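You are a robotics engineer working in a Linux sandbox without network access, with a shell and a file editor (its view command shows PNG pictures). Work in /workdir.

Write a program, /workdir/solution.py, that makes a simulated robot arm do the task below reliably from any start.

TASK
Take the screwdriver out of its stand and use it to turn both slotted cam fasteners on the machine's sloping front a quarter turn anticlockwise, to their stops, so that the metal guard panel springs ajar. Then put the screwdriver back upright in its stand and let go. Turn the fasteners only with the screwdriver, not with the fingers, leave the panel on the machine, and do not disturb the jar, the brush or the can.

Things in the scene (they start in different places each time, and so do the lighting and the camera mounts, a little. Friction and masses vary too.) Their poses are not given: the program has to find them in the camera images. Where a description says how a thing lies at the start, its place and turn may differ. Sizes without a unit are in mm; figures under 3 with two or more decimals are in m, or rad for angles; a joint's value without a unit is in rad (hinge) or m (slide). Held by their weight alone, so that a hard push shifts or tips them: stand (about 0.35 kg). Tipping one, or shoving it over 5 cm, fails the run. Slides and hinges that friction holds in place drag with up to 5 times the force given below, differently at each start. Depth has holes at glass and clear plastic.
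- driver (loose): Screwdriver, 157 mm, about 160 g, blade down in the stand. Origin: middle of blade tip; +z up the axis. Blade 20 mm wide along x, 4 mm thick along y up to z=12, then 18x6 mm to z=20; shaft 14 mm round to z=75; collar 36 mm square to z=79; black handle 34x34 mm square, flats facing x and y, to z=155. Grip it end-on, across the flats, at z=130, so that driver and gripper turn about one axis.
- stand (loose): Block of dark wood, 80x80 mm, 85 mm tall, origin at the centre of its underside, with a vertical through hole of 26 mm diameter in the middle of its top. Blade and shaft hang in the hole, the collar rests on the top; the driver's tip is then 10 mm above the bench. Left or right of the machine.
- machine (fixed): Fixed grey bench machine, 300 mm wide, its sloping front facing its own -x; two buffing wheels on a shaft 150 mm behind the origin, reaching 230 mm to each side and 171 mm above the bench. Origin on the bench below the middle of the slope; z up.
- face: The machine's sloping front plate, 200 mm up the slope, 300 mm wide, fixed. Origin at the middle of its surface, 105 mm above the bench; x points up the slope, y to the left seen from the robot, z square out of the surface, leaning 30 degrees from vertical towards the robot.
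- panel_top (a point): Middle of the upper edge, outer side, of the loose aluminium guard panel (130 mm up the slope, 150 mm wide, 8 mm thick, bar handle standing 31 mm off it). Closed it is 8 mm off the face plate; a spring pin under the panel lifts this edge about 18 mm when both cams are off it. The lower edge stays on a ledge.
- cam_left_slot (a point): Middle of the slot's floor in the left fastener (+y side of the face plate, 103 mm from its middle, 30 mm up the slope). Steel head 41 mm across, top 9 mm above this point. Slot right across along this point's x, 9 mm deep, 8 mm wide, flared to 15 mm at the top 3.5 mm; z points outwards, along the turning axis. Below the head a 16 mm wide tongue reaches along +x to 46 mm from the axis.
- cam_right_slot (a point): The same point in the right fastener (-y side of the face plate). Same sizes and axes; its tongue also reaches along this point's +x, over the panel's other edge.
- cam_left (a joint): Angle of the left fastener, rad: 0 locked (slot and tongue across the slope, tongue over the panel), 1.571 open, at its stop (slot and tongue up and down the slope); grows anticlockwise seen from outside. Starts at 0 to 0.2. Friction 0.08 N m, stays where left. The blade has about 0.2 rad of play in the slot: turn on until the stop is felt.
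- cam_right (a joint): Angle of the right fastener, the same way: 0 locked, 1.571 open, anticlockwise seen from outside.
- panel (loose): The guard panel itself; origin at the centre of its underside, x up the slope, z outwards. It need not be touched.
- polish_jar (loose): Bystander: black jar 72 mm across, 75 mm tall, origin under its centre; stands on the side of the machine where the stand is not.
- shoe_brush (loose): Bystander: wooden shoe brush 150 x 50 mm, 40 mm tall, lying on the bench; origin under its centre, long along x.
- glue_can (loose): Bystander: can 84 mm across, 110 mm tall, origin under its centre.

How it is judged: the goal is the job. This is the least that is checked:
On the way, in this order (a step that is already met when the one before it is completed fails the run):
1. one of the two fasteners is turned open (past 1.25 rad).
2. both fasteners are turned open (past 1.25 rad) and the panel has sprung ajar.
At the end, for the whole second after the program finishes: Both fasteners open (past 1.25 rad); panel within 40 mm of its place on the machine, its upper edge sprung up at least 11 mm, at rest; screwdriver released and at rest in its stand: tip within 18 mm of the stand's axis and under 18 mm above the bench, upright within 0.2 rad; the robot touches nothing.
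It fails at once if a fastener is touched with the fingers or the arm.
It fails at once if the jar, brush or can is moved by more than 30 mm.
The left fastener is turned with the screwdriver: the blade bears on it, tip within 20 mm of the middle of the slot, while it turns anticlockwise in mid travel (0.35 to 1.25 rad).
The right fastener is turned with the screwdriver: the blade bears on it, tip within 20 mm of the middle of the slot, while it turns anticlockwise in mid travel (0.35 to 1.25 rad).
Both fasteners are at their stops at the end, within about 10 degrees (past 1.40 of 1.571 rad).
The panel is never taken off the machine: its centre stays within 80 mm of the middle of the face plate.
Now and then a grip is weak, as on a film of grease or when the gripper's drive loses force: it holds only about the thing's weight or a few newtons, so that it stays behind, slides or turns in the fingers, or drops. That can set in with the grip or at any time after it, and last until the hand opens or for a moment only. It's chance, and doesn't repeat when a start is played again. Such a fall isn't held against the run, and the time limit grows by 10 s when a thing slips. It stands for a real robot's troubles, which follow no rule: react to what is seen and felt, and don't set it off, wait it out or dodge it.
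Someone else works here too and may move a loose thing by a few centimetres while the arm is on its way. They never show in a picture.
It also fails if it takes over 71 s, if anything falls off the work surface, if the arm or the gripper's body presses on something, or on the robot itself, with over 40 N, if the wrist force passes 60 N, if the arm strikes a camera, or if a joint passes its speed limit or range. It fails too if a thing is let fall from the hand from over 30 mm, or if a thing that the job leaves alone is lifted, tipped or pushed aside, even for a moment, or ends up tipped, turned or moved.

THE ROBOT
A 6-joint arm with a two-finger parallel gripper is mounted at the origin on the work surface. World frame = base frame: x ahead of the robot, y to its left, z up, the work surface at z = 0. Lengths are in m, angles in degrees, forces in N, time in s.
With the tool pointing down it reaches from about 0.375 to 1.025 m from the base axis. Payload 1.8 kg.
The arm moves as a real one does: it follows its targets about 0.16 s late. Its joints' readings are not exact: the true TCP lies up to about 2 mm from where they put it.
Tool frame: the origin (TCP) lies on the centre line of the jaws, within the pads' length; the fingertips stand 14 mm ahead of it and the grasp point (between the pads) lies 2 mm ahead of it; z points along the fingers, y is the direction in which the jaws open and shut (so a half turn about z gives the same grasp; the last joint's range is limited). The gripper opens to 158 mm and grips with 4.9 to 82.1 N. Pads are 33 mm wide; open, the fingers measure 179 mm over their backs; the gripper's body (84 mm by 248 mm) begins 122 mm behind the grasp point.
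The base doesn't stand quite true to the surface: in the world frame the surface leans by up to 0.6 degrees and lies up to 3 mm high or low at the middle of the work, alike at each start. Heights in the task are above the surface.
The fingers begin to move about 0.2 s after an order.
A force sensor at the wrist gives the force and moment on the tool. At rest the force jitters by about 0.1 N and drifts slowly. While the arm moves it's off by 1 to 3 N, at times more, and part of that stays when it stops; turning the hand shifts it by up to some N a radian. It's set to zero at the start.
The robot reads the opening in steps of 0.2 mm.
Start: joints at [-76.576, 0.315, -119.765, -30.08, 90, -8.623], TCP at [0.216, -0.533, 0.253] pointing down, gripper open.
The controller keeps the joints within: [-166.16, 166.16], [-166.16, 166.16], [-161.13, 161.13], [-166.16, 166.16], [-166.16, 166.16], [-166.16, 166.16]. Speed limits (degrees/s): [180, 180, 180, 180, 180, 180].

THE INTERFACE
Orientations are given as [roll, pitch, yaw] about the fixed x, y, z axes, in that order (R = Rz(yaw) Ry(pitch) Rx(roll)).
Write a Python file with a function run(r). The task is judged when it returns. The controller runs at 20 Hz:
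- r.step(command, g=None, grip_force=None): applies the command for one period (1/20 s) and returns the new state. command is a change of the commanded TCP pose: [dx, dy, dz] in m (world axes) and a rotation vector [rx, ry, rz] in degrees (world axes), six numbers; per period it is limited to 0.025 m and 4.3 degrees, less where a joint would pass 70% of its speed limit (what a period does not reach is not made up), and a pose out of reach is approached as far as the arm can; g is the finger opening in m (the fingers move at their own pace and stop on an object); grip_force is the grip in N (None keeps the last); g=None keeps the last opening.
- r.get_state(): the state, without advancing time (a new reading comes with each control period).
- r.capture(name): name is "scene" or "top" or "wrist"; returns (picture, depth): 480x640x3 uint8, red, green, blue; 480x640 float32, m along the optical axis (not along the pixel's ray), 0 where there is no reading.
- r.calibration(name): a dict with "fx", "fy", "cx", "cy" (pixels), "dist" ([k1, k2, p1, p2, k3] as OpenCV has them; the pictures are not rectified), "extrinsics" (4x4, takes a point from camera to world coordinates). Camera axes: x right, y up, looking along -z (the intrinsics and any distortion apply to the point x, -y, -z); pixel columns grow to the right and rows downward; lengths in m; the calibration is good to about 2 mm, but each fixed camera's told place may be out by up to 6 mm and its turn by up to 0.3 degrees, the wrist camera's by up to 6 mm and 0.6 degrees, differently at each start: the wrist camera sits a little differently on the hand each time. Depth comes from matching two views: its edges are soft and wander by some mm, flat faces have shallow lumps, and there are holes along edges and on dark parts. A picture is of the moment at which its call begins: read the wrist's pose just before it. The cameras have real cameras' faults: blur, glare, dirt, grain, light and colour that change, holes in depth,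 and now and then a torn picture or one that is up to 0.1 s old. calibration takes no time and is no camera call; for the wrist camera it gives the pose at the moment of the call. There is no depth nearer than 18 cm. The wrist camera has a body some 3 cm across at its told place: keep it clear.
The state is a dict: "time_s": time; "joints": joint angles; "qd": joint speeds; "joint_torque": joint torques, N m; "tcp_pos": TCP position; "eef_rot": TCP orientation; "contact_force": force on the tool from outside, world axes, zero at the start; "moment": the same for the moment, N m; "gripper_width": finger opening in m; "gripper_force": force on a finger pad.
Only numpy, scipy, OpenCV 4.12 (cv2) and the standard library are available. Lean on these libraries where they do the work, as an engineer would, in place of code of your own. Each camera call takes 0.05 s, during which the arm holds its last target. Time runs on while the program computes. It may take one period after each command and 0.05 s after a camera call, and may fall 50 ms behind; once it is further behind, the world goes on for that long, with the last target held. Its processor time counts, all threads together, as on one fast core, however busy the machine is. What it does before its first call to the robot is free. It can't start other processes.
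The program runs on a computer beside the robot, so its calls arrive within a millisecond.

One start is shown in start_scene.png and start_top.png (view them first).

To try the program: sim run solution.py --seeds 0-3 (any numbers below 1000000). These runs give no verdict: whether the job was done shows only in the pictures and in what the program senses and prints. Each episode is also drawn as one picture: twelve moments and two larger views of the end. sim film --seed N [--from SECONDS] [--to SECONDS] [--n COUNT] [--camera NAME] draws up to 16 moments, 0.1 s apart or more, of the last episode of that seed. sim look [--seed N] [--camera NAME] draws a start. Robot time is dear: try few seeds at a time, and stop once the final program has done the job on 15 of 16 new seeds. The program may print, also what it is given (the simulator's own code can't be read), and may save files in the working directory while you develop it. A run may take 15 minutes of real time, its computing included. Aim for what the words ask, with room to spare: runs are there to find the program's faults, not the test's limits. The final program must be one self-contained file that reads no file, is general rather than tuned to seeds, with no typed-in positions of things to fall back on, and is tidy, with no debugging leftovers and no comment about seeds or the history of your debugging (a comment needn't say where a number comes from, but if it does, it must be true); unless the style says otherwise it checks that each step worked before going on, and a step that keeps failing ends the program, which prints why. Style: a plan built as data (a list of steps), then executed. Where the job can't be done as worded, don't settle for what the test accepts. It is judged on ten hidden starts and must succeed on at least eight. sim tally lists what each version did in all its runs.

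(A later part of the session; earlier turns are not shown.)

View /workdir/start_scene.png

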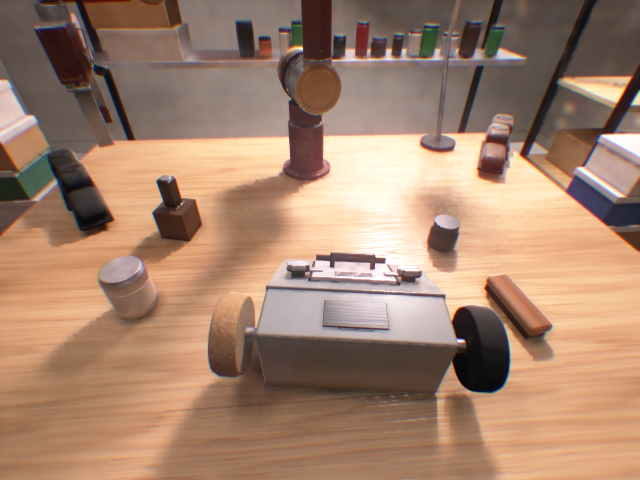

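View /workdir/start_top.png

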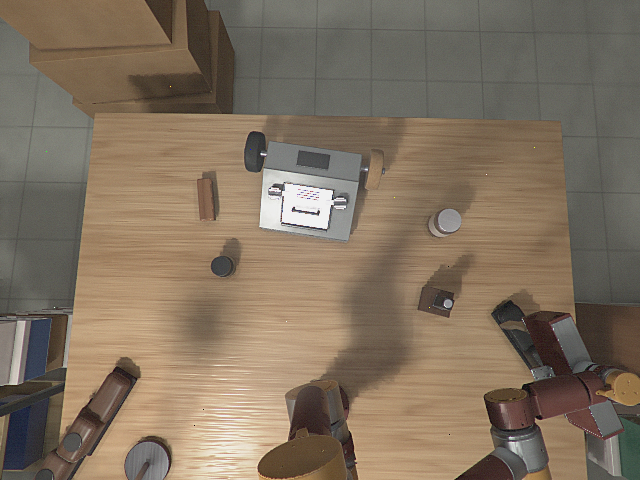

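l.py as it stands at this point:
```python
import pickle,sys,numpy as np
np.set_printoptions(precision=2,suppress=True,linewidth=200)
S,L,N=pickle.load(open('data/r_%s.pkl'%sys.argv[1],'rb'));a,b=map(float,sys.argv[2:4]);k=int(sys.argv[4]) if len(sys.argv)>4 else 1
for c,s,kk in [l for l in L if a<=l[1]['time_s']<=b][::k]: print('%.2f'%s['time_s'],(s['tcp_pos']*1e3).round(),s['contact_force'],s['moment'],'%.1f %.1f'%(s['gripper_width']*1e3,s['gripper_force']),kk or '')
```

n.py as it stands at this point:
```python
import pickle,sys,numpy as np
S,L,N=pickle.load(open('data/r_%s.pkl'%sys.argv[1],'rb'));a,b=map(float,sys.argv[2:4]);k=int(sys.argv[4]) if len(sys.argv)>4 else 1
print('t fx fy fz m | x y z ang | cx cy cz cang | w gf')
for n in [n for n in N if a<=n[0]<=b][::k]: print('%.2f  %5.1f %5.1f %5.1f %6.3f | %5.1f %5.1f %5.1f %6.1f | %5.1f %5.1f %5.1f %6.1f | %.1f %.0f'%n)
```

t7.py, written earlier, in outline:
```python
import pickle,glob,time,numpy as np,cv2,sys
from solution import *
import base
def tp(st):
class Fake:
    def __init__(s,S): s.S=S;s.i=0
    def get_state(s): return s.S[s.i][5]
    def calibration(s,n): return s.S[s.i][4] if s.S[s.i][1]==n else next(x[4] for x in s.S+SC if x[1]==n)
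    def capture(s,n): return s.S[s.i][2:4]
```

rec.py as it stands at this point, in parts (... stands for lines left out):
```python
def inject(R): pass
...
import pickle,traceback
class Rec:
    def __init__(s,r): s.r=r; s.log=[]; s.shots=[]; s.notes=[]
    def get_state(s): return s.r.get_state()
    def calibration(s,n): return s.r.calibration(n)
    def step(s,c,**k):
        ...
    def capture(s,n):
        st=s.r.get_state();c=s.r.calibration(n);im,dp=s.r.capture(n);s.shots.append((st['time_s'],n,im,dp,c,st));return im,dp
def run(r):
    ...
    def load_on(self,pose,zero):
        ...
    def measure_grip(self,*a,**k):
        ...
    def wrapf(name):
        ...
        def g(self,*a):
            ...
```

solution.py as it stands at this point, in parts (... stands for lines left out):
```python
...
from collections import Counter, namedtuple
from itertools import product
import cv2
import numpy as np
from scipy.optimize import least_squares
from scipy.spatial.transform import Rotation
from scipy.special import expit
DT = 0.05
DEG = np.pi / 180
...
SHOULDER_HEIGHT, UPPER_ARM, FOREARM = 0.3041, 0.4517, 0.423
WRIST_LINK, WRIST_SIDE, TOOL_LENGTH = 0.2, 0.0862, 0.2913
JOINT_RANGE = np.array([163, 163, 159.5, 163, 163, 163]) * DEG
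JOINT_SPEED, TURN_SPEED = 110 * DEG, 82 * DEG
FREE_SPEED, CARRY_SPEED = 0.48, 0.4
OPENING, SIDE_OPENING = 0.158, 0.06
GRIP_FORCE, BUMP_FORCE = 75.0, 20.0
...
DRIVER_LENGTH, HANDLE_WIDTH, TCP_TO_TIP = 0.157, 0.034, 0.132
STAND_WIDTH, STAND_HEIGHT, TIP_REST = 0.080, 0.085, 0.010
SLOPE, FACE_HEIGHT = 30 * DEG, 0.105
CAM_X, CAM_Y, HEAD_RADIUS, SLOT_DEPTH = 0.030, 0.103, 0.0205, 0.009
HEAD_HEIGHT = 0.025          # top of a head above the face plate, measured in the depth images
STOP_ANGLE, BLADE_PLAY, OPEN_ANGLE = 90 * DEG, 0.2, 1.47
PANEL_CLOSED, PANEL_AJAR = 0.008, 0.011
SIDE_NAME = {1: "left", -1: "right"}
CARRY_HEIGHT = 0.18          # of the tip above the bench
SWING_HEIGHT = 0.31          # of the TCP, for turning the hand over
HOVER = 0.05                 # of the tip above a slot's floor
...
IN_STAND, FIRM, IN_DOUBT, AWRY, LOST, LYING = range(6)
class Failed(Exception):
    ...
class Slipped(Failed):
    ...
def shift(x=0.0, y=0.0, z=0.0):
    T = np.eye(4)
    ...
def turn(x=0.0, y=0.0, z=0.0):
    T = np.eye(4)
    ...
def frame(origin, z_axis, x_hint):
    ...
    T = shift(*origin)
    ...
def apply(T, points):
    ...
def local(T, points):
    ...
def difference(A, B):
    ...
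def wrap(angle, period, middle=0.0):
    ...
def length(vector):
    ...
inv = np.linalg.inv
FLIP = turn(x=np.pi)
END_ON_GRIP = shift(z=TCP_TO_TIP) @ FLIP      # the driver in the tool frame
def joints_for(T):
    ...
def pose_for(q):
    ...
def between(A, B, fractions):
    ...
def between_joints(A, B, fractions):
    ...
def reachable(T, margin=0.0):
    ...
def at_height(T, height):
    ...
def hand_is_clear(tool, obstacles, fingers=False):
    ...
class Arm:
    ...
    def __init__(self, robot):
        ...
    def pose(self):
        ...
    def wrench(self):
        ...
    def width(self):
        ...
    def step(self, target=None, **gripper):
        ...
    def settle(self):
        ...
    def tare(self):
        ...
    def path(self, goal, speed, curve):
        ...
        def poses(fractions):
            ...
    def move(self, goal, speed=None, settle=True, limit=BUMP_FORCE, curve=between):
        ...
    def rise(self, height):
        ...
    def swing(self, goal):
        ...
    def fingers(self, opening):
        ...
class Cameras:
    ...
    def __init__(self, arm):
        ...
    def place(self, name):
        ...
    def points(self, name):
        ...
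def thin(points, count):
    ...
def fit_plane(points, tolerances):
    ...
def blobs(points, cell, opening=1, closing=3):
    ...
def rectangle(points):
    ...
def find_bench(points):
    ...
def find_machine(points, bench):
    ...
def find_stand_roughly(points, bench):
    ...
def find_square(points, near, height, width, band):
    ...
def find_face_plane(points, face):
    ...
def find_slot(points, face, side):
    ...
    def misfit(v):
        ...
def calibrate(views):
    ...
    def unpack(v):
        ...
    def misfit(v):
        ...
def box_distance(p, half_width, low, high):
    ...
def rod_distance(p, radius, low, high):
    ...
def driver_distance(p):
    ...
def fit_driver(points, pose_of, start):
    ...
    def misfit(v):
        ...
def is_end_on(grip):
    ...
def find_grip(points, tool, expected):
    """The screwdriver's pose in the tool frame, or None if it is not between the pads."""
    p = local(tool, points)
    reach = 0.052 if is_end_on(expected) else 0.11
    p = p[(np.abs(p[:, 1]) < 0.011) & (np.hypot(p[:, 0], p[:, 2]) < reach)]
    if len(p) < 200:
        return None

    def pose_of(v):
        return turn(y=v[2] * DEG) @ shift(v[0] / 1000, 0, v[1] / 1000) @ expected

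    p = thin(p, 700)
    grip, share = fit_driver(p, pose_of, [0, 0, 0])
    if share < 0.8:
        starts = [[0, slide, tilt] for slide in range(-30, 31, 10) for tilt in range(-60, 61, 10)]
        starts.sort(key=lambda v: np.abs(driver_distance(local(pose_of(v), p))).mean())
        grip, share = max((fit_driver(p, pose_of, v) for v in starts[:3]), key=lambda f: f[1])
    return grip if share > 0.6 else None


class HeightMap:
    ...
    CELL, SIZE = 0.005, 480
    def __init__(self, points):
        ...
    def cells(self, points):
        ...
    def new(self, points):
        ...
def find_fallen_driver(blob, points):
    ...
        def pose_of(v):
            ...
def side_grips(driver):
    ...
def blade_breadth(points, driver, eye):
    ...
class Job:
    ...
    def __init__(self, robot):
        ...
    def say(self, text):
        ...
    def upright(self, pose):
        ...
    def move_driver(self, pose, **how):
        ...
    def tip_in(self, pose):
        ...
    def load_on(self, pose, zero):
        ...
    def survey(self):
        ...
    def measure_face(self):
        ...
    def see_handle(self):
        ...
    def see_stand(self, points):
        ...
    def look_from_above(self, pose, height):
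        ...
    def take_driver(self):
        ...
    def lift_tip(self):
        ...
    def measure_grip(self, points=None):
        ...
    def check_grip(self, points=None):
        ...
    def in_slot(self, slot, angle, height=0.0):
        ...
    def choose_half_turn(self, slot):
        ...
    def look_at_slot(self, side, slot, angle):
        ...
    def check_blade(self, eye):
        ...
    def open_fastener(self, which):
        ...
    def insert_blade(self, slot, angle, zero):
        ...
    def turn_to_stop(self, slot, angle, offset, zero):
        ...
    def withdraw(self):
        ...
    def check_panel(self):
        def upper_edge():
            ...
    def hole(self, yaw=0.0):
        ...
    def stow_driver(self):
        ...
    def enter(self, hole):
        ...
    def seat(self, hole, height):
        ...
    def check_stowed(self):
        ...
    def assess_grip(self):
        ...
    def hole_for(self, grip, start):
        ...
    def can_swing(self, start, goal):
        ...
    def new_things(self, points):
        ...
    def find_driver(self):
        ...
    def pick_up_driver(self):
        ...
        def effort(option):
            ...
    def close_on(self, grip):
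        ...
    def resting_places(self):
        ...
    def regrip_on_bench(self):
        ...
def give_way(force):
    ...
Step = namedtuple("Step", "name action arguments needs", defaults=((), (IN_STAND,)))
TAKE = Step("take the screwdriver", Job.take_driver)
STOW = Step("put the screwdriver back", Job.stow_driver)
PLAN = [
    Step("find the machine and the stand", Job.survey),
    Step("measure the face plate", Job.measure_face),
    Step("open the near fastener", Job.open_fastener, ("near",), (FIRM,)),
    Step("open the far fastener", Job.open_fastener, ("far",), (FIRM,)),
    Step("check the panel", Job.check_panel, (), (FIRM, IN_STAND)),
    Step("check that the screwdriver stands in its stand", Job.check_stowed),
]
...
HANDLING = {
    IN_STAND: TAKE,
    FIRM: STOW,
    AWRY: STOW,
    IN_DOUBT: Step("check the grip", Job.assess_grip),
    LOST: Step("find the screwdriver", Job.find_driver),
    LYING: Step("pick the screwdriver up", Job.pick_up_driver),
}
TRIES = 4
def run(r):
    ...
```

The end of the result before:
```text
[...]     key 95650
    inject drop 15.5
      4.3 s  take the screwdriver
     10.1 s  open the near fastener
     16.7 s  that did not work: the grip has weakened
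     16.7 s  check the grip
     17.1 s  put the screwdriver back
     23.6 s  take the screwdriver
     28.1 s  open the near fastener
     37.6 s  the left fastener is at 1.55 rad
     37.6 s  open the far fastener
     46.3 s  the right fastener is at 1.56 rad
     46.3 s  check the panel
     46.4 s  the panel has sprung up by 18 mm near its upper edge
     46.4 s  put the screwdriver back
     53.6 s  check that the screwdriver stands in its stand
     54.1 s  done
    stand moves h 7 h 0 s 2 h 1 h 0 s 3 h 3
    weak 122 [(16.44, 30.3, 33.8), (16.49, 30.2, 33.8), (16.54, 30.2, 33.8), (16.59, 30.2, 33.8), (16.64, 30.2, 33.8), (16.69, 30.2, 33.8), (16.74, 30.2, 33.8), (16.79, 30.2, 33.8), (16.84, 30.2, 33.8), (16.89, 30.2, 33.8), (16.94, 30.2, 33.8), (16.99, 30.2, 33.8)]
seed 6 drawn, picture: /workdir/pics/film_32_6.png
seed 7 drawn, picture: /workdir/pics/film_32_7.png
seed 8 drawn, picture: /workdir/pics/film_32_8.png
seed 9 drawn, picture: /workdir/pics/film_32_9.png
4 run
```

```bash
cd /workdir; wc -l solution.py; python3 l.py 95650 15.4 16.9 2; cp data/r_62705.pkl data/drop_c.pkl; rm data/r_59067.pkl; sed -i "s/s.shots.append((st\['time_s'\],n,im,dp,c,st))/s.shots.append((st['time_s'],n,None,dp,c,st))/" rec.py; sim film --seed 7 --from 58 --to 69 --n 16 --camera wrist; sim film --seed 7 --from 58 --to 69 --n 16 --camera scene
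```

View /workdir/pics/film_32_6.png

View /workdir/pics/film_32_7.png

```text
1142 solution.py
15.44 [509.  23. 250.] [ 0.15 -0.33 -0.78] [-0.08  0.45 -0.04] 33.8 74.9 
15.54 [509.  23. 250.] [ 2.62  0.48 -0.82] [ 0.07 -0.35 -0.31] 33.7 74.9 
15.64 [508.  23. 250.] [ 3.9  -0.39 -0.03] [ 0.07 -0.59 -0.31] 33.7 74.9 {'g': 0.045}
15.74 [508.  23. 250.] [ 4.71 -0.29  0.24] [ 0.05 -0.77 -0.34] 33.7 74.9 {'g': 0.045}
15.84 [506.  23. 247.] [-1.81 -0.49 -1.1 ] [-0.14  1.15  0.  ] 43.1 0.2 {'g': 0.045}
15.94 [507.  23. 248.] [-0.56 -0.13  0.71] [-0.08  0.91  0.01] 44.8 0.2 
16.04 [506.  23. 247.] [-0.85 -0.16 -0.36] [-0.08  0.93  0.01] 44.9 0.1 
16.14 [506.  23. 248.] [ 1.15  0.69 -1.13] [-0.03  0.76  0.02] 36.9 70.7 
16.24 [505.  24. 249.] [ 1.35  0.31 -1.58] [0.07 0.57 0.05] 36.9 70.7 
16.34 [503.  25. 254.] [ 1.51  2.62 -0.9 ] [0.32 0.56 0.22] 33.8 32.5 
16.44 [498.  25. 261.] [ 0.58  1.91 -2.6 ] [-0.04  1.05  0.05] 33.8 30.3 
16.54 [493.  24. 272.] [ 0.46 -0.34 -1.82] [-0.12  1.01 -0.01] 33.8 30.2 
16.64 [488.  24. 282.] [-0.47 -0.16 -0.79] [-0.1   1.02  0.01] 33.8 30.2 
16.74 [484.  23. 288.] [-0.88 -0.16 -0.82] [-0.1   1.04 -0.  ] 33.8 30.2 
16.84 [483.  23. 291.] [-0.41 -0.1  -0.78] [-0.1   1.03  0.  ] 33.8 30.2 
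picture: /workdir/pics/part_1_7.png
picture: /workdir/pics/part_2_7.png
```

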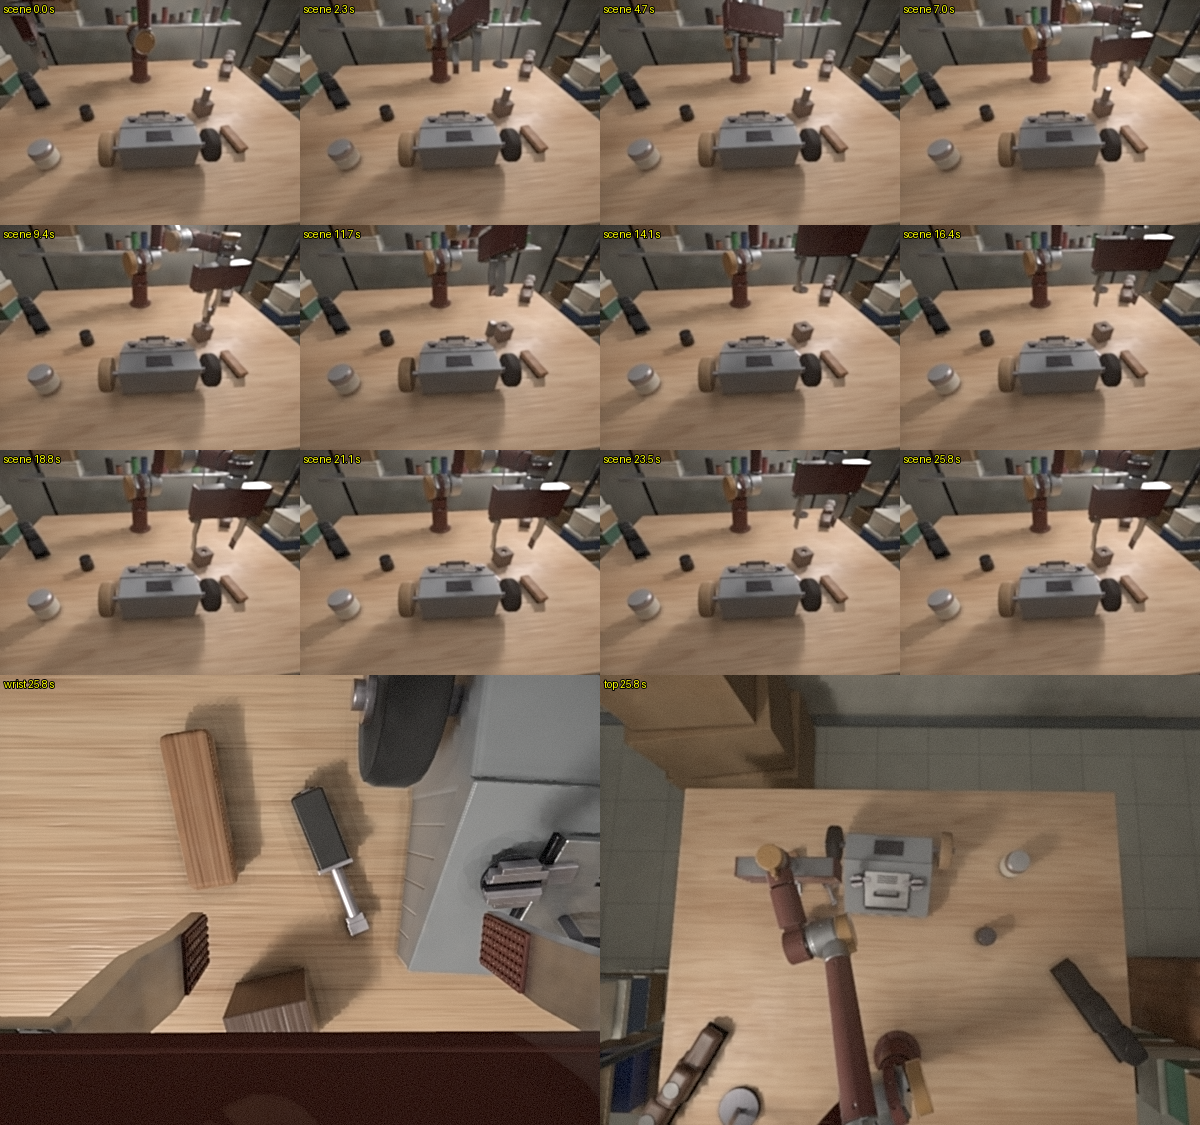

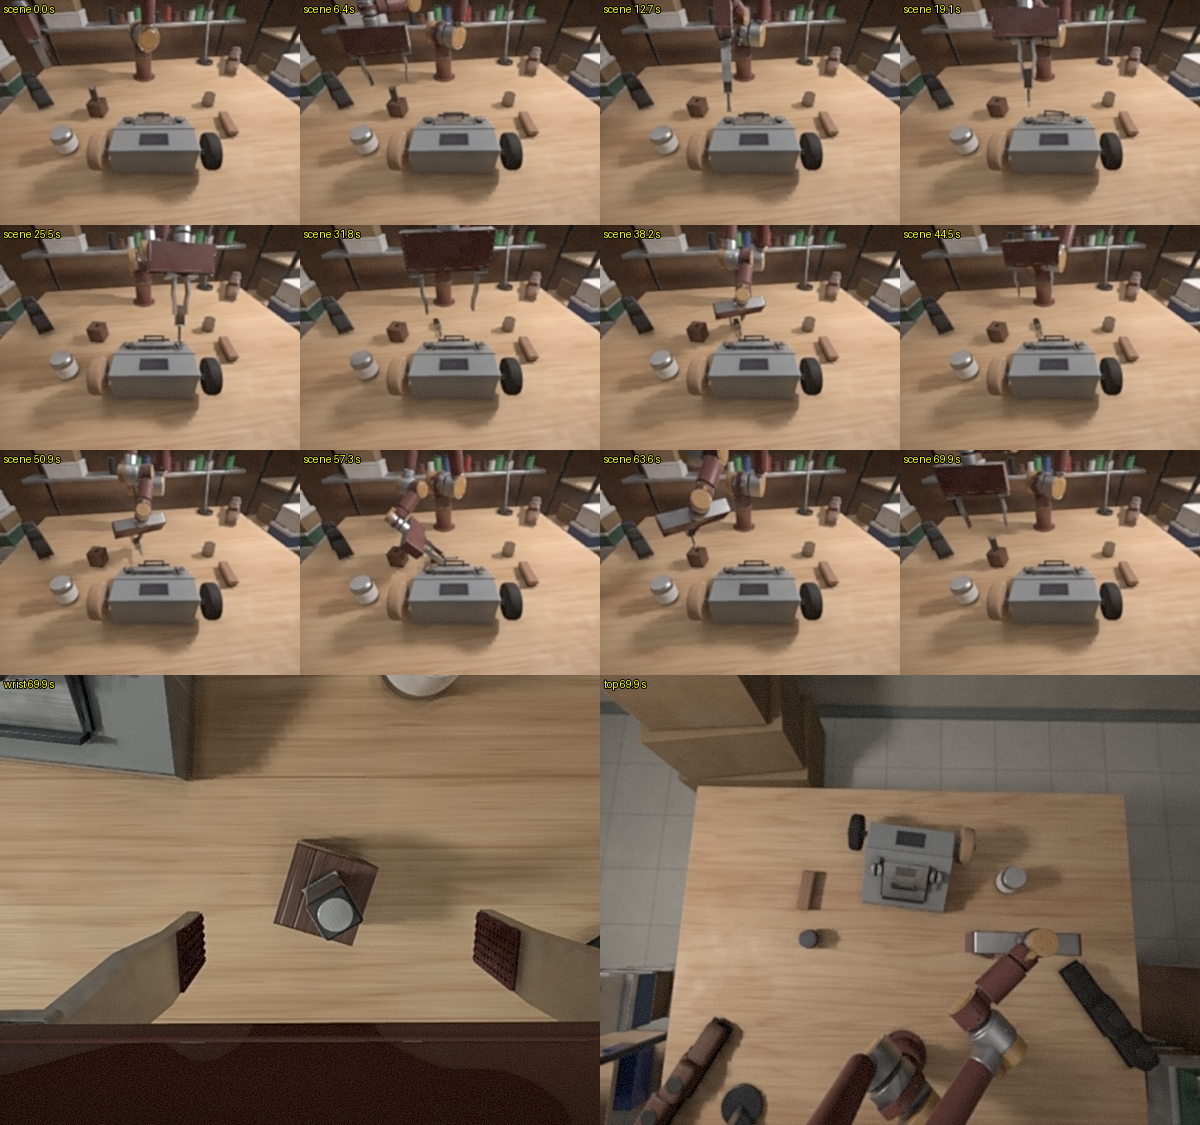

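```bash
cd /workdir; sed -i 's/reach = 0.052 if is_end_on(expected) else 0.11/reach = 0.052 if is_end_on(expected) else 0.075/' solution.py; python3 n.py 95650 49 53 2; cat > t8.py <<'E'
from t7 import *
import solution
for f in ['data/r_95650.pkl','data/r_11139.pkl','data/r_36646.pkl','data/r_02496.pkl']:
    S,r,j=load(f);print(f,j.cameras.mount_error[:3,3]*1e3)
    for r.i,s in enumerate(S):
        if s[1]!='wrist' or r.i<3: continue
        P=j.cameras.points('wrist');T=j.arm.pose;o=[]
        if T[2,2]>-.95: continue
        st=find_square(P,j.stand,.085,.08,.003)
        if st is not None:o+=['stand',st[:3,3]*1e3]
        if j.arm.width>.1:
            h=j.see_handle()
            if h is not None:o+=['handle',h[:3,3]*1e3]
        else:
            p=local(T,P);m=(abs(p[:,2]+.024)<.004)&(abs(p[:,1])<.02)&(abs(p[:,0])<.03);o+=['inhand y',np.percentile(p[m,1],[2,98]).mean()*1e3] if m.sum()>50 else []
        print(round(s[0],1),T[:3,3]*1e3,*o)
E
python3 t8.py
```

```bash
cd /workdir; sed -n 1,560p solution.py
```

```text
t fx fy fz m | x y z ang | cx cy cz cang | w gf
50.09    0.2  -0.0   0.1  0.004 |  -1.1   0.8  24.1   -0.1 |  -2.0   1.7  23.8   -0.0 | 33.7 75
50.19   -0.5   0.2   0.3  0.010 |  -0.7   0.6  24.2   -0.1 |   0.2  -0.2  20.0    0.0 | 33.7 75
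50.29    0.2  -0.2   0.0  0.008 |   2.3  -0.7  22.9   -0.1 |   0.2  -0.2  15.0    0.0 | 33.7 75
50.39    0.8   0.7   1.1  0.016 |   5.2   0.2  20.7   -0.1 |  -0.4  -0.1  10.0    0.0 | 33.7 75
50.49    0.1   1.2   1.1  0.025 |   4.6  -0.0  15.5   -0.1 |  -1.5  -0.2   5.0    0.0 | 33.7 75
50.59    0.2   0.2  -0.8  0.013 |   1.4  -1.6   8.4   -0.1 |  -2.2  -0.1   3.4    0.0 | 33.7 75
50.69   -0.3   0.2  -0.2  0.013 |   0.1  -2.0   4.9   -0.1 |  -2.4   0.3   1.8    0.0 | 33.7 75
50.79    0.2   0.4   0.7  0.004 |   0.7  -1.8   3.6   -0.1 |  -2.5   0.7   0.2    0.0 | 33.7 75
50.89   -0.3   0.1   0.4  0.001 |   0.5  -1.9   1.8   -0.2 |  -2.5   0.9  -1.4    0.0 | 33.7 75
50.99    0.4  -0.0  -0.1 -0.011 |   0.3  -2.0  -0.1   -0.2 |  -2.5   0.9  -3.0    0.0 | 33.7 75
51.09    0.3   0.4   0.4  0.021 |   0.3  -2.0  -1.7   -0.3 |  -2.5   0.9  -4.6    0.0 | 33.7 75
51.19    0.3   0.1   0.2  0.016 |  -0.0  -1.6  -3.4   -0.2 |  -2.5   0.9  -9.4    0.0 | 33.7 75
51.34    0.6   0.8   0.9  0.009 |   0.0  -0.6  -9.0   -0.2 |  -2.5   0.9 -17.4   -0.0 | 33.7 75
51.44    0.3   0.6   0.5  0.013 |  -1.2  -0.5 -14.9   -0.1 |  -2.5   0.9 -25.4   -0.0 | 33.7 75
51.54    0.8  -0.0   0.4  0.008 |  -0.5  -0.1 -21.4   -0.1 |  -2.5   0.9 -33.4   -0.0 | 33.7 75
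51.64    0.3  -0.3   1.1 -0.014 |  -1.3  -0.3 -29.7   -0.1 |  -2.5   0.9 -41.4   -0.0 | 33.7 75
51.74    0.6   0.2   0.6  0.021 |  -1.1  -0.4 -37.7   -0.1 |  -2.5   0.9 -49.4   -0.0 | 33.7 75
51.84    0.3   0.7  -0.1  0.006 |  -0.9  -0.3 -45.5   -0.1 |  -2.5   0.9 -57.4   -0.0 | 33.7 75
51.94    0.2   1.8   0.4  0.003 |  -0.9  -0.3 -53.4   -0.1 |  -2.5   0.9 -65.4   -0.0 | 33.7 75
52.04    0.1   0.1  -0.4  0.008 |  -0.9  -0.3 -61.4   -0.1 |  -2.5   0.9 -70.2   -0.0 | 33.7 75
52.14    0.2  -0.0  -1.2  0.001 |  -2.0  -1.0 -68.4   -0.1 |  -2.5   0.9 -71.8   -0.0 | 33.7 75
52.24    0.2   0.5   0.6  0.006 |  -1.3  -0.5 -70.7   -0.1 |  -2.5   0.9 -73.4   -0.0 | 33.7 75
52.34    0.1   0.3   0.7  0.006 |  -0.3  -0.1 -71.7   -0.1 |  -2.5   0.9 -75.0   -0.0 | 33.7 75
52.44   -0.1   0.1  -0.2  0.018 |  -0.6  -0.3 -73.5   -0.1 |  -2.5   0.9 -76.6   -0.0 | 33.7 75
52.54    0.4  -0.3  -0.1 -0.003 |  -0.8  -0.3 -75.3   -0.1 |  -2.5   0.9 -78.2   -0.0 | 33.7 75
52.64   -1.3  -0.2   6.3 -0.010 |   1.2   0.5 -75.4   -0.1 |  -2.5   0.9 -79.8   -0.0 | 33.7 75
data/r_95650.pkl [-0.603 -2.601  0.   ]
6.0 [465.66  294.636 236.144] stand [458.263 292.141  89.341] handle [458.066 292.146  13.949]
7.8 [458.855 292.946 145.983] stand [458.334 291.551  89.26 ] handle [458.004 292.045  13.984]
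8.6 [458.392 292.775 145.221] inhand y 0.5250802456554636
9.4 [457.707 292.473 169.52 ] inhand y 0.4822569760832632
19.0 [405.194 290.91  277.791] stand [456.468 292.209  89.427] inhand y 0.5521313783992451
19.9 [460.674 292.814 244.317] stand [456.609 292.048  89.178] inhand y 0.6616948406023412
21.2 [461.894 291.226 216.302] stand [456.727 292.002  89.128] inhand y 0.5324930838099852
24.4 [457.883 291.158 244.339] stand [456.235 292.236  89.383] handle [456.014 293.485  14.114]
25.8 [458.15  292.725 147.247] stand [455.91  292.108  89.267] handle [455.996 293.303  13.926]
26.6 [457.551 292.551 146.409] inhand y 0.6018357157934048
27.4 [456.965 291.987 170.628] inhand y 0.5698336268239743
49.0 [398.456 293.318 276.729] stand [453.932 291.381  89.568] inhand y 0.5966896001346678
49.9 [454.263 292.646 245.633] stand [453.927 291.78   89.364] inhand y 0.5730174439755477
51.2 [456.193 289.965 217.463] stand [455.178 290.78   89.351] inhand y 0.5658781543834988
54.1 [454.953 289.887 243.177] stand [453.813 291.481  89.696] handle [455.897 292.999  14.527]
data/r_11139.pkl [1.507 1.351 0.   ]
6.1 [363.027 353.854 241.716] stand [361.368 356.465  90.386] handle [361.234 356.464  14.891]
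7.5 [362.599 357.185 147.33 ] stand [361.419 356.426  90.063] handle [361.167 356.62   14.738]
8.3 [362.048 356.868 146.55 ] inhand y 0.16300128266975683
9.2 [361.548 356.543 170.89 ] inhand y 0.1557439557922126
18.4 [303.556 356.77  277.372] stand [358.986 354.852  90.612] inhand y 0.06590342643629683
19.2 [359.549 355.454 246.811] inhand y 0.21373412178779355
20.6 [360.09  354.058 217.38 ] inhand y 0.0828843920728621
23.5 [359.252 354.782 243.914] stand [359.243 355.324  90.382] handle [361.747 355.894  15.135]
25.0 [362.65  357.128 147.654] stand [359.278 355.001  90.049] handle [361.528 356.421  14.697]
25.8 [362.383 356.464 146.803] inhand y 0.09350018122993194
26.6 [362.328 355.705 171.183] inhand y 0.11742140005568599
48.5 [304.33  356.542 277.86 ] stand [358.323 354.901  89.819] inhand y 0.2168062900580539
49.3 [358.752 355.916 246.21 ] inhand y 0.07077963105369192
50.7 [359.31  354.202 216.866] inhand y 0.34163081128641204
53.4 [358.523 354.748 242.965] stand [359.569 355.174  90.421] handle [359.076 355.056  15.091]
data/r_36646.pkl [-0.276  0.166  0.   ]
6.2 [461.563 346.296 241.656] stand [461.542 349.525  90.736] handle [461.063 349.259  15.347]
8.6 [461.995 350.458 147.359] stand [461.146 349.908  90.512] handle [460.37  349.766  15.154]
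9.3 [461.555 350.141 146.522] inhand y 0.6269916983942941
10.2 [461.201 349.513 170.855] inhand y 0.6808176435566786
35.2 [403.118 351.036 276.945] stand [459.372 348.854  90.908] inhand y 0.619134373802165
37.5 [460.063 348.672 215.268] inhand y 0.9102603559043558
41.2 [459.991 348.589 243.96 ] stand [459.428 348.787  90.746] handle [460.743 348.979  15.316]
data/r_02496.pkl [-1.685  0.229  0.   ]
6.3 [ 478.9   -315.093  235.869] stand [ 483.826 -319.887   82.15 ] handle [ 483.386 -319.199    6.809]
7.8 [ 484.306 -320.199  139.291] stand [ 483.869 -319.532   81.889] handle [ 483.759 -318.858    6.747]
8.6 [ 484.586 -318.787  138.544] inhand y 0.4035348094650129
9.2 [ 483.594 -318.016  139.649] inhand y 0.672774478856688
11.8 [ 486.337 -318.362  238.013] stand [ 483.926 -319.635   82.111] handle [ 483.949 -319.559    6.77 ]
13.2 [ 486.17  -321.035  141.514] stand [ 484.091 -319.544   81.892] handle [ 484.187 -319.598    6.687]
13.6 [ 484.347 -319.359  137.783] stand [ 483.945 -319.555   81.867] handle [ 483.986 -319.409    6.605]
14.4 [ 484.498 -319.568  137.911] inhand y 0.2910273307555056
15.3 [ 483.945 -319.178  162.01 ] inhand y 0.14537741441659513
38.1 [ 426.17  -319.472  268.334] stand [ 481.913 -318.675   82.068] inhand y 0.5279445360322262
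40.5 [ 482.404 -317.922  206.126] inhand y 0.5770075802986867
44.1 [ 480.552 -316.728  233.919] stand [ 482.233 -319.179   82.112] handle [ 483.056 -319.924    6.811]
```

```text
"""Open the guard panel's two cam fasteners with the screwdriver, then put it back.

Poses are 4x4 matrices; lengths are in m, angles in rad. The job is PLAN, at the end.
"""
from collections import Counter, namedtuple
from itertools import product

import cv2
import numpy as np
from scipy.optimize import least_squares
from scipy.spatial.transform import Rotation
from scipy.special import expit

DT = 0.05
DEG = np.pi / 180

# Arm. The link lengths are fitted to the robot's own joint and TCP readings.
SHOULDER_HEIGHT, UPPER_ARM, FOREARM = 0.3041, 0.4517, 0.423
WRIST_LINK, WRIST_SIDE, TOOL_LENGTH = 0.2, 0.0862, 0.2913
JOINT_RANGE = np.array([163, 163, 159.5, 163, 163, 163]) * DEG
JOINT_SPEED, TURN_SPEED = 110 * DEG, 82 * DEG
FREE_SPEED, CARRY_SPEED = 0.48, 0.4
OPENING, SIDE_OPENING = 0.158, 0.06
GRIP_FORCE, BUMP_FORCE = 75.0, 20.0

# Things.
DRIVER_LENGTH, HANDLE_WIDTH, TCP_TO_TIP = 0.157, 0.034, 0.132
STAND_WIDTH, STAND_HEIGHT, TIP_REST = 0.080, 0.085, 0.010
SLOPE, FACE_HEIGHT = 30 * DEG, 0.105
CAM_X, CAM_Y, HEAD_RADIUS, SLOT_DEPTH = 0.030, 0.103, 0.0205, 0.009
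HEAD_HEIGHT = 0.025          # top of a head above the face plate, measured in the depth images
STOP_ANGLE, BLADE_PLAY, OPEN_ANGLE = 90 * DEG, 0.2, 1.47
PANEL_CLOSED, PANEL_AJAR = 0.008, 0.011
SIDE_NAME = {1: "left", -1: "right"}

CARRY_HEIGHT = 0.18          # of the tip above the bench
SWING_HEIGHT = 0.31          # of the TCP, for turning the hand over
HOVER = 0.05                 # of the tip above a slot's floor

# Where the screwdriver is; FIRM, IN_DOUBT and AWRY are ways of being in the hand.
IN_STAND, FIRM, IN_DOUBT, AWRY, LOST, LYING = range(6)


class Failed(Exception):
    """A step did not work; it may be tried again."""


class Slipped(Failed):
    """The screwdriver is no longer held as it was gripped."""


# ---------------------------------------------------------------- geometry

def shift(x=0.0, y=0.0, z=0.0):
    T = np.eye(4)
    T[:3, 3] = x, y, z
    return T


def turn(x=0.0, y=0.0, z=0.0):
    T = np.eye(4)
    T[:3, :3] = Rotation.from_rotvec([x, y, z]).as_matrix()
    return T


def frame(origin, z_axis, x_hint):
    z = z_axis / np.linalg.norm(z_axis)
    x = x_hint - z * (z @ x_hint)
    x = x / np.linalg.norm(x)
    T = shift(*origin)
    T[:3, :3] = np.column_stack([x, np.cross(z, x), z])
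    return T


def apply(T, points):
    return points @ T[:3, :3].T + T[:3, 3]


def local(T, points):
    return (points - T[:3, 3]) @ T[:3, :3]


def difference(A, B):
    """Translation and rotation vector, in world axes, that take pose A to pose B."""
    return B[:3, 3] - A[:3, 3], Rotation.from_matrix(B[:3, :3] @ A[:3, :3].T).as_rotvec()


def wrap(angle, period, middle=0.0):
    return (angle - middle + period / 2) % period + middle - period / 2


def length(vector):
    return float(np.linalg.norm(vector))


inv = np.linalg.inv
FLIP = turn(x=np.pi)
END_ON_GRIP = shift(z=TCP_TO_TIP) @ FLIP      # the driver in the tool frame


def joints_for(T):
    """Joint angles for a tool pose, elbow up as at the start; NaN if out of reach."""
    wrist = T[:3, 3] - TOOL_LENGTH * T[:3, 2]
    with np.errstate(invalid="ignore"):
        q1 = np.arctan2(wrist[1], wrist[0]) - np.arcsin(WRIST_SIDE / length(wrist[:2]))
        back = np.array([[np.cos(q1), np.sin(q1), 0], [-np.sin(q1), np.cos(q1), 0], [0, 0, 1]])
        wrist, x, z = back @ wrist, back @ T[:3, 0], back @ T[:3, 2]
        lean = wrap(np.arctan2(-z[2], z[0]), 2 * np.pi, np.pi / 2)
        link = np.array([np.sin(lean), 0, np.cos(lean)])
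        out, _, up = wrist - WRIST_LINK * link - [0, 0, SHOULDER_HEIGHT]
        bend = np.arccos((out ** 2 + up ** 2 - UPPER_ARM ** 2 - FOREARM ** 2)
                         / (2 * UPPER_ARM * FOREARM))
        q2 = np.arctan2(out, up) - np.arctan2(FOREARM * np.sin(bend),
                                              UPPER_ARM + FOREARM * np.cos(bend))
        return np.array([q1, q2, -bend, lean - q2 - bend, np.arccos(-z[1]),
                         np.arctan2(x @ np.cross(z, link), x @ link)])


def pose_for(q):
    """Tool pose for joint angles."""
    upper, fore, link = (np.array([np.sin(a), 0, np.cos(a)])
                         for a in np.cumsum([q[1], -q[2], q[3]]))
    z = np.array([link[2] * np.sin(q[4]), -np.cos(q[4]), -link[0] * np.sin(q[4])])
    tcp = (UPPER_ARM * upper + FOREARM * fore + WRIST_LINK * link + TOOL_LENGTH * z
           + [0, WRIST_SIDE, SHOULDER_HEIGHT])
    return turn(z=q[0]) @ frame(tcp, z, link * np.cos(q[5]) + np.cross(z, link) * np.sin(q[5]))


def between(A, B, fractions):
    """Poses on the straight line from A to B; the last joint turns without crossing its gap."""
    roll = np.nan_to_num(joints_for(B)[5] - joints_for(A)[5])
    roll = 0.0 if abs(roll) < np.pi / 2 else roll
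    move, spin = difference(A, B @ turn(z=-roll))
    poses = np.tile(np.eye(4), (len(fractions), 1, 1))
    poses[:, :3, 3] = A[:3, 3] + np.outer(fractions, move)
    poses[:, :3, :3] = (Rotation.from_rotvec(np.outer(fractions, spin)).as_matrix() @ A[:3, :3]
                        @ Rotation.from_euler("z", fractions * roll).as_matrix())
    return poses


def between_joints(A, B, fractions):
    a, b = joints_for(A), joints_for(B)
    return np.array([pose_for(a + (b - a) * f) for f in fractions])


def reachable(T, margin=0.0):
    return bool(np.all(np.abs(joints_for(T)) < JOINT_RANGE - margin))


def at_height(T, height):
    return shift(z=height - T[2, 3]) @ T


def hand_is_clear(tool, obstacles, fingers=False):
    """Whether the arm is at ease at this pose, with no obstacle point in or near the hand."""
    q = joints_for(tool)
    if not (reachable(tool, DEG) and q[1] < 60 * DEG and abs(q[3]) < 115 * DEG
            and 30 * DEG < q[4] < 150 * DEG):
        return False
    boxes = [((0, 0, -0.165), (0.057, 0.139, 0.06)),          # gripper body
             ((0.066, -0.024, -0.214), (0.035, 0.035, 0.035)),   # wrist camera
             ((0, 0, -0.29), (0.08, 0.08, 0.09)),             # wrist
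             ((0, 0, -0.08), (0.025, 0.065, 0.045))]          # roots of the fingers
    if fingers:
        boxes.append(((0, 0, -0.02), (0.018, 0.044, 0.0355)))
    p = local(tool, obstacles)
    return all(np.all(np.abs(p - middle) < half, axis=1).sum() < 3 for middle, half in boxes)


# ---------------------------------------------------------------- robot

class Arm:
    """Keeps track of the commanded pose and watches the grip and the wrist force."""

    def __init__(self, robot):
        self.robot = robot
        self.state = robot.get_state()
        self.target = self.pose
        self.holding = False          # something is between the fingers
        self.firm = False             # and the grip has not weakened

    @property
    def pose(self):
        T = shift(*self.state["tcp_pos"])
        T[:3, :3] = Rotation.from_euler("xyz", self.state["eef_rot"], degrees=True).as_matrix()
        return T

    @property
    def wrench(self):
        return np.r_[self.state["contact_force"], self.state["moment"]]

    @property
    def width(self):
        return self.state["gripper_width"]

    def step(self, target=None, **gripper):
        target = self.target if target is None else target
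        move, spin = difference(self.target, target)
        self.state = self.robot.step(np.r_[move, spin / DEG], **gripper)
        self.target = target
        if self.holding and self.width < HANDLE_WIDTH / 2:
            self.holding = self.firm = False
            raise Slipped("the fingers have closed on nothing")
        if self.firm and (abs(self.width - HANDLE_WIDTH) > 0.003
                          or self.state["gripper_force"] < GRIP_FORCE / 2):
            self.firm = False
            raise Slipped("the grip has weakened")

    def settle(self):
        """Wait in free space until the arm is still."""
        still = 0
        for count in range(30):
            self.step()
            still = still + 1 if np.abs(self.state["qd"]).max() < 1.0 else 0
            if still >= 2 and count >= 3:
                break
        move, spin = difference(self.target, self.pose)
        if length(move) > 0.002 or length(spin) > 0.4 * DEG:
            self.target = self.pose

    def tare(self):
        readings = []
        for _ in range(3):
            self.step()
            readings.append(self.wrench)
        return np.mean(readings, axis=0)

    def path(self, goal, speed, curve):
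        """One pose per period to `goal`, arched upwards if the elbow needs the room."""
        def poses(fractions):
            way = curve(self.target, goal, fractions)
            way[:, 2, 3] += arch * np.sin(np.pi * fractions)
            return way

        knots = np.linspace(0, 1, 17)
        for arch in (0.0, 0.02, 0.05, 0.09) if reachable(goal) else ():
            joints = np.array([joints_for(T) for T in poses(knots)])
            travel = np.abs(np.diff(joints, axis=0)).max(axis=1)
            if np.all(np.abs(joints[1:]) < JOINT_RANGE) and travel.max() < np.pi / 2:
                break
        else:
            raise Failed("the way leads out of the arm's reach")
        way = poses(knots)
        moves, spins = np.linalg.norm(list(map(difference, way, way[1:])), axis=2).T
        times = np.max([moves / speed, spins / TURN_SPEED, travel / JOINT_SPEED], axis=0)
        clock = np.r_[0, np.cumsum(times + 1e-6)]
        ramp = min(0.35, np.sqrt(0.35 * clock[-1]))
        rate = np.convolve(np.ones(int(np.ceil(max(clock[-1], ramp) / DT))),
                           np.ones(int(np.ceil(ramp / DT))))
        progress = np.cumsum(rate) / rate.sum()
        return poses(np.interp(progress * clock[-1], clock, knots))

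    def move(self, goal, speed=None, settle=True, limit=BUMP_FORCE, curve=between):
        """Go to `goal`; backs off and fails if the hand meets something."""
        speed = speed or (CARRY_SPEED if self.holding else FREE_SPEED)
        done = [self.target]
        for T in self.path(goal, speed, curve):
            self.step(T)
            done.append(T)
            if length(self.wrench[:3]) > limit:
                for earlier in done[-2:-9:-1]:
                    self.step(earlier)
                raise Failed("the hand met something on its way")
        if settle:
            self.settle()

    def rise(self, height):
        """Bring the TCP straight up to at least `height`."""
        if self.target[2, 3] < height - 0.005:
            self.move(at_height(self.target, height), settle=False)

    def swing(self, goal):
        """Go to above `goal`, high enough to turn the hand any way."""
        self.rise(SWING_HEIGHT)
        self.move(at_height(goal, SWING_HEIGHT), settle=False, curve=between_joints)

    def fingers(self, opening):
        """Open or close, and wait until the fingers have stopped or are well off the handle."""
        self.holding = self.firm = False
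        self.step(g=opening, grip_force=GRIP_FORCE)
        for count in range(30):
            before = self.width
            self.step()
            if count >= 5 and (abs(self.width - before) < 0.0003 or self.width > before > 0.06):
                break


class Cameras:
    """Depth pictures as points in the world frame."""

    def __init__(self, arm):
        self.arm = arm
        self.mount_error = np.eye(4)      # of the wrist camera, in the tool frame
        self.rays = {}
        pixels = np.dstack(np.meshgrid(np.arange(640.0), np.arange(480.0))).reshape(-1, 1, 2)
        for name in ("top", "scene", "wrist"):
            c = arm.robot.calibration(name)
            K = np.array([[c["fx"], 0, c["cx"]], [0, c["fy"], c["cy"]], [0, 0, 1]])
            x, y = cv2.undistortPoints(pixels, K, np.asarray(c["dist"])).reshape(-1, 2).T
            self.rays[name] = np.column_stack([x, -y, -np.ones_like(x)])

    def place(self, name):
        return np.asarray(self.arm.robot.calibration(name)["extrinsics"])

    def points(self, name):
        self.arm.state = self.arm.robot.get_state()
        camera = self.place(name)
        if name == "wrist":
            camera = self.arm.pose @ self.mount_error @ inv(self.arm.pose) @ camera
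        depth = self.arm.robot.capture(name)[1].ravel()
        seen = depth > 0
        return apply(camera, self.rays[name][seen] * depth[seen, None])


# ---------------------------------------------------------------- perception

def thin(points, count):
    return points[::max(1, len(points) // count)]


def fit_plane(points, tolerances):
    """Centre and upward normal, trimming to each tolerance in turn."""
    kept = points
    for tolerance in tolerances:
        if len(kept) < 200:
            raise Failed("too little of a flat surface is in view")
        centre = kept.mean(axis=0)
        normal = np.linalg.eigh(np.cov(kept.T))[1][:, 0]
        kept = points[np.abs((points - centre) @ normal) < tolerance]
    return centre, normal * np.sign(normal[2])


def blobs(points, cell, opening=1, closing=3):
    """Points grouped by their connected footprints in x, y, largest group first."""
    if len(points) == 0:
        return []
    index = ((points[:, :2] - points[:, :2].min(axis=0)) / cell).astype(int) + opening + closing
    grid = np.zeros(index.max(axis=0) + opening + closing + 1, np.uint8)
    grid[tuple(index.T)] = 1
    grid = cv2.morphologyEx(grid, cv2.MORPH_CLOSE, np.ones((closing, closing), np.uint8))
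    disc = cv2.getStructuringElement(cv2.MORPH_ELLIPSE, (opening, opening))
    count, labels = cv2.connectedComponents(cv2.morphologyEx(grid, cv2.MORPH_OPEN, disc))
    labels = labels[tuple(index.T)]
    return sorted((points[labels == k] for k in range(1, count)), key=len, reverse=True)


def rectangle(points):
    """Centre, sorted side lengths and turn (modulo a quarter) of the outline in x, y."""
    centre, sides, angle = cv2.minAreaRect(points[:, :2].astype(np.float32) * 1000)
    return np.array(centre) / 1000, np.sort(sides) / 1000, wrap(angle * DEG, np.pi / 2)


def find_bench(points):
    ahead = points[(np.abs(points[:, 2]) < 0.025) & (points[:, 0] > 0.2)]
    centre, normal = fit_plane(thin(ahead, 8000), (0.01, 0.006, 0.006))
    return frame([0, 0, centre @ normal / normal[2]], normal, np.array([1.0, 0, 0]))


def find_machine(points, bench):
    """Rough pose of the face plate, from the machine's outline seen from above."""
    p = local(bench, points)
    p = p[(p[:, 2] > 0.045) & (p[:, 2] < 0.19) & (p[:, 0] > 0.2) & (np.abs(p[:, :2]).max(1) < 1.1)]
    for body in blobs(p, 0.005, opening=25):
        centre, sides, yaw = rectangle(body)
        if 0.22 < sides[0] and sides[1] < 0.40:
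            machine = shift(*centre) @ turn(z=yaw)
            x, _, z = local(machine, body).T
            on_slope = (z > 0.065) & (z < 0.14)
            middle = np.percentile((x - (z - FACE_HEIGHT) / np.tan(SLOPE))[on_slope], 65)
            return bench @ machine @ shift(middle, 0, FACE_HEIGHT) @ turn(y=-SLOPE)
    raise Failed("the machine is not in view")


def find_stand_roughly(points, bench):
    """Foot of a stand-sized block that carries the handle, seen from above."""
    p = local(bench, points)
    p = p[(p[:, 2] > 0.07) & (p[:, 2] < 0.19) & (p[:, 0] > 0.15) & (np.abs(p[:, :2]).max(1) < 1.1)]
    block = p[np.abs(p[:, 2] - STAND_HEIGHT) < 0.01]
    best, most = None, 40
    for top in blobs(p[p[:, 2] > 0.145], 0.005):
        centre, sides, _ = rectangle(top)
        if len(top) > 25 and sides[1] < 0.065:
            support = np.sum(np.linalg.norm(block[:, :2] - centre, axis=1) < 0.05)
            if support > most:
                best, most = centre, support
    if best is None:
        raise Failed("no screwdriver in a stand is in view")
    return bench @ shift(*best)


def find_square(points, near, height, width, band):
    """Pose of the level square top of the given width, `height` above the pose `near`."""
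    p = local(near, points)
    p = p[(np.hypot(p[:, 0], p[:, 1]) < 0.11 + width / 2) & (np.abs(p[:, 2] - height) < 0.012)]
    for blob in blobs(p, 0.002, opening=3):
        if len(blob) < 300:
            break
        top = np.median(blob[:, 2])
        flat = blobs(blob[np.abs(blob[:, 2] - top) < band], 0.0015, opening=3)
        if flat:
            centre, sides, yaw = rectangle(flat[0])
            if np.abs(sides - width).max() < 0.005:
                return near @ shift(*centre, top) @ turn(z=yaw)
    return None


def find_face_plane(points, face):
    """`face` moved onto the bare part of the plate."""
    x, y, z = local(face, points).T
    bare = ((np.abs(x) < 0.09) & (np.abs(y) < 0.14) & (np.abs(z) < 0.02)
            & ((np.abs(y) > 0.09) | (x > 0.078)) & (np.hypot(x - CAM_X, np.abs(y) - CAM_Y) > 0.035))
    centre, normal = fit_plane(thin(points[bare], 6000), (0.006, 0.003, 0.002, 0.002))
    origin = face[:3, 3] - normal * ((face[:3, 3] - centre) @ normal)
    return frame(origin, normal, face[:3, 0])


def find_slot(points, face, side):
    """Middle of a slot's floor (axes of the face, turned so that x lies across) and its angle."""
    guess = face @ shift(CAM_X, side * CAM_Y, HEAD_HEIGHT)
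    p = local(guess, points[np.abs(points - guess[:3, 3]).max(axis=1) < 0.06])
    p = p[p[:, 2] < 0.012]
    head = p[p[:, 2] > -0.005]
    centre = np.zeros(2)
    for radius in (0.028, 0.026, 0.024, 0.022, 0.022):
        inside = head[np.linalg.norm(head[:, :2] - centre, axis=1) < radius]
        if len(inside) < 300:
            raise Failed(f"the {SIDE_NAME[side]} fastener is not in view")
        centre = inside[:, :2].mean(axis=0)
    top = np.percentile(inside[:, 2], 60)
    p = thin(p[np.linalg.norm(p[:, :2] - centre, axis=1) < HEAD_RADIUS + 0.005], 3000)
    level = np.clip(1 + (p[:, 2] - top) / SLOT_DEPTH, 0, 1)

    def misfit(v):
        x, y = p[:, 0] - v[0] / 1000, p[:, 1] - v[1] / 1000
        across = np.abs(x * np.cos(v[2]) + y * np.sin(v[2]))
        wall = 0.6 * expit((across - 0.004) / 0.0005) + 0.4 * expit((across - 0.006) / 0.001)
        return wall * expit((HEAD_RADIUS - np.hypot(x, y)) / 0.0007) - level

    start = min(([*(centre * 1000), a] for a in np.arange(0, np.pi, 10 * DEG)),
                key=lambda v: np.abs(misfit(v)).sum())
    fit = least_squares(misfit, start, loss="soft_l1", f_scale=0.3, xtol=1e-4, max_nfev=20)
    if np.abs(fit.fun).mean() > 0.2:
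        raise Failed(f"the {SIDE_NAME[side]} fastener is not seen clearly")
    slot = guess @ shift(*(fit.x[:2] / 1000), top - SLOT_DEPTH) @ turn(z=np.pi / 2)
    return slot, wrap(fit.x[2], np.pi, np.pi / 4)


def calibrate(views):
    """The wrist camera's mount error and the face's pose from views at different hand turns.

    A view is (tool pose, face normal, {side: slot position}), as seen without correction.
    """
    _, normal, slots = views[-1]
    first = frame((slots[1] + slots[-1]) / 2, normal, np.cross(slots[1] - slots[-1], normal))
    first = first @ shift(-CAM_X, 0, SLOT_DEPTH - HEAD_HEIGHT)

    def unpack(v):
        return shift(*v[:2]) @ turn(*v[2:5]), first @ shift(*v[5:8]) @ turn(*v[8:])

    def misfit(v):
        error, face = unpack(v)
        terms = [v[:2] / 0.008, v[2:5] / (0.5 * DEG)]
        for tool, normal, slots in views:
            fix = tool @ error @ inv(tool)
            terms.append((fix[:3, :3] @ normal - face[:3, 2]) / (0.15 * DEG))
            for side, seen in slots.items():
                place = [CAM_X, side * CAM_Y, HEAD_HEIGHT - SLOT_DEPTH]
                terms.append((local(face, apply(fix, seen)) - place) / 0.0005)
        return np.concatenate(terms)

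    fit = least_squares(misfit, np.zeros(11), method="lm")
    if np.abs(fit.fun).max() > 6:
        raise Failed("the views of the face plate disagree")
    return unpack(fit.x)


def box_distance(p, half_width, low, high):
    d = np.abs(p - [0, 0, (low + high) / 2]) - [half_width, half_width, (high - low) / 2]
    return np.linalg.norm(np.maximum(d, 0), axis=1) + np.minimum(d.max(axis=1), 0)


def rod_distance(p, radius, low, high):
    d = np.column_stack([np.hypot(p[:, 0], p[:, 1]) - radius,
                         np.abs(p[:, 2] - (low + high) / 2) - (high - low) / 2])
    return np.linalg.norm(np.maximum(d, 0), axis=1) + np.minimum(d.max(axis=1), 0)


def driver_distance(p):
    """Signed distance from the screwdriver, in its frame; the blade counts as shaft."""
    return np.min([box_distance(p, HANDLE_WIDTH / 2, 0.079, 0.155),
                   box_distance(p, 0.018, 0.075, 0.079),
                   rod_distance(p, 0.014, 0.150, DRIVER_LENGTH),
                   rod_distance(p, 0.007, 0.0, 0.076)], axis=0)


def fit_driver(points, pose_of, start):
    """Fit the parameters (mm or degrees) of `pose_of`; gives the pose and its share of points."""
    def misfit(v):
        return driver_distance(local(pose_of(v), points)) * 1000

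    fit = least_squares(misfit, start, loss="cauchy", xtol=1e-3, ftol=1e-4, max_nfev=25)
    return pose_of(fit.x), np.mean(np.abs(fit.fun) < 2)


def is_end_on(grip):
    return -grip[2, 2] > np.cos(25 * DEG)


def find_grip(points, tool, expected):
    """The screwdriver's pose in the tool frame, or None if it is not between the pads."""
    p = local(tool, points)
    reach = 0.052 if is_end_on(expected) else 0.075
    p = p[(np.abs(p[:, 1]) < 0.011) & (np.hypot(p[:, 0], p[:, 2]) < reach)]
    if len(p) < 200:
        return None

    def pose_of(v):
        return turn(y=v[2] * DEG) @ shift(v[0] / 1000, 0, v[1] / 1000) @ expected

    p = thin(p, 700)
    grip, share = fit_driver(p, pose_of, [0, 0, 0])
    if share < 0.8:
        starts = [[0, slide, tilt] for slide in range(-30, 31, 10) for tilt in range(-60, 61, 10)]
        starts.sort(key=lambda v: np.abs(driver_distance(local(pose_of(v), p))).mean())
        grip, share = max((fit_driver(p, pose_of, v) for v in starts[:3]), key=lambda f: f[1])
    return grip if share > 0.6 else None


class HeightMap:
    """The bench as it was at the start, widened a little, to tell what has come since."""
    CELL, SIZE = 0.005, 480

    def __init__(self, points):
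        points = points[points[:, 2] < 0.22]
        self.height = np.zeros((self.SIZE, self.SIZE), np.float32)
        np.maximum.at(self.height, self.cells(points), points[:, 2].astype(np.float32))
        self.height = cv2.dilate(self.height, np.ones((5, 5), np.uint8))

    def cells(self, points):
        index = (points[:, :2] / self.CELL + self.SIZE / 2).astype(int)
        return tuple(np.clip(index, 0, self.SIZE - 1).T)

    def new(self, points):
        points = points[(points[:, 2] > 0.01) & (points[:, 2] < 0.22)]
        return points[points[:, 2] > self.height[self.cells(points)] + 0.008]


def find_fallen_driver(blob, points):
    """Pose of a lying screwdriver fitted to `blob`; None unless handle and shaft are both seen."""
    middle = np.median(blob, axis=0)
    axis = np.linalg.eigh(np.cov(blob.T))[1][:, 2]
    points = points[np.abs(points - middle).max(axis=1) < 0.14][::3]
    sample, best, most = thin(blob, 300), None, 0
    for roll, sign in product((0, -25 * DEG, 25 * DEG), (1, -1)):
        handle = frame(middle, sign * axis, np.array([0, 0, 1.0])) @ turn(z=roll) @ shift(x=-0.015)

        def pose_of(v):
            return handle @ shift(*(v[:3] / 1000)) @ turn(*(v[3:] * DEG)) @ shift(z=-0.11)

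        pose, share = fit_driver(sample, pose_of, np.zeros(6))
```

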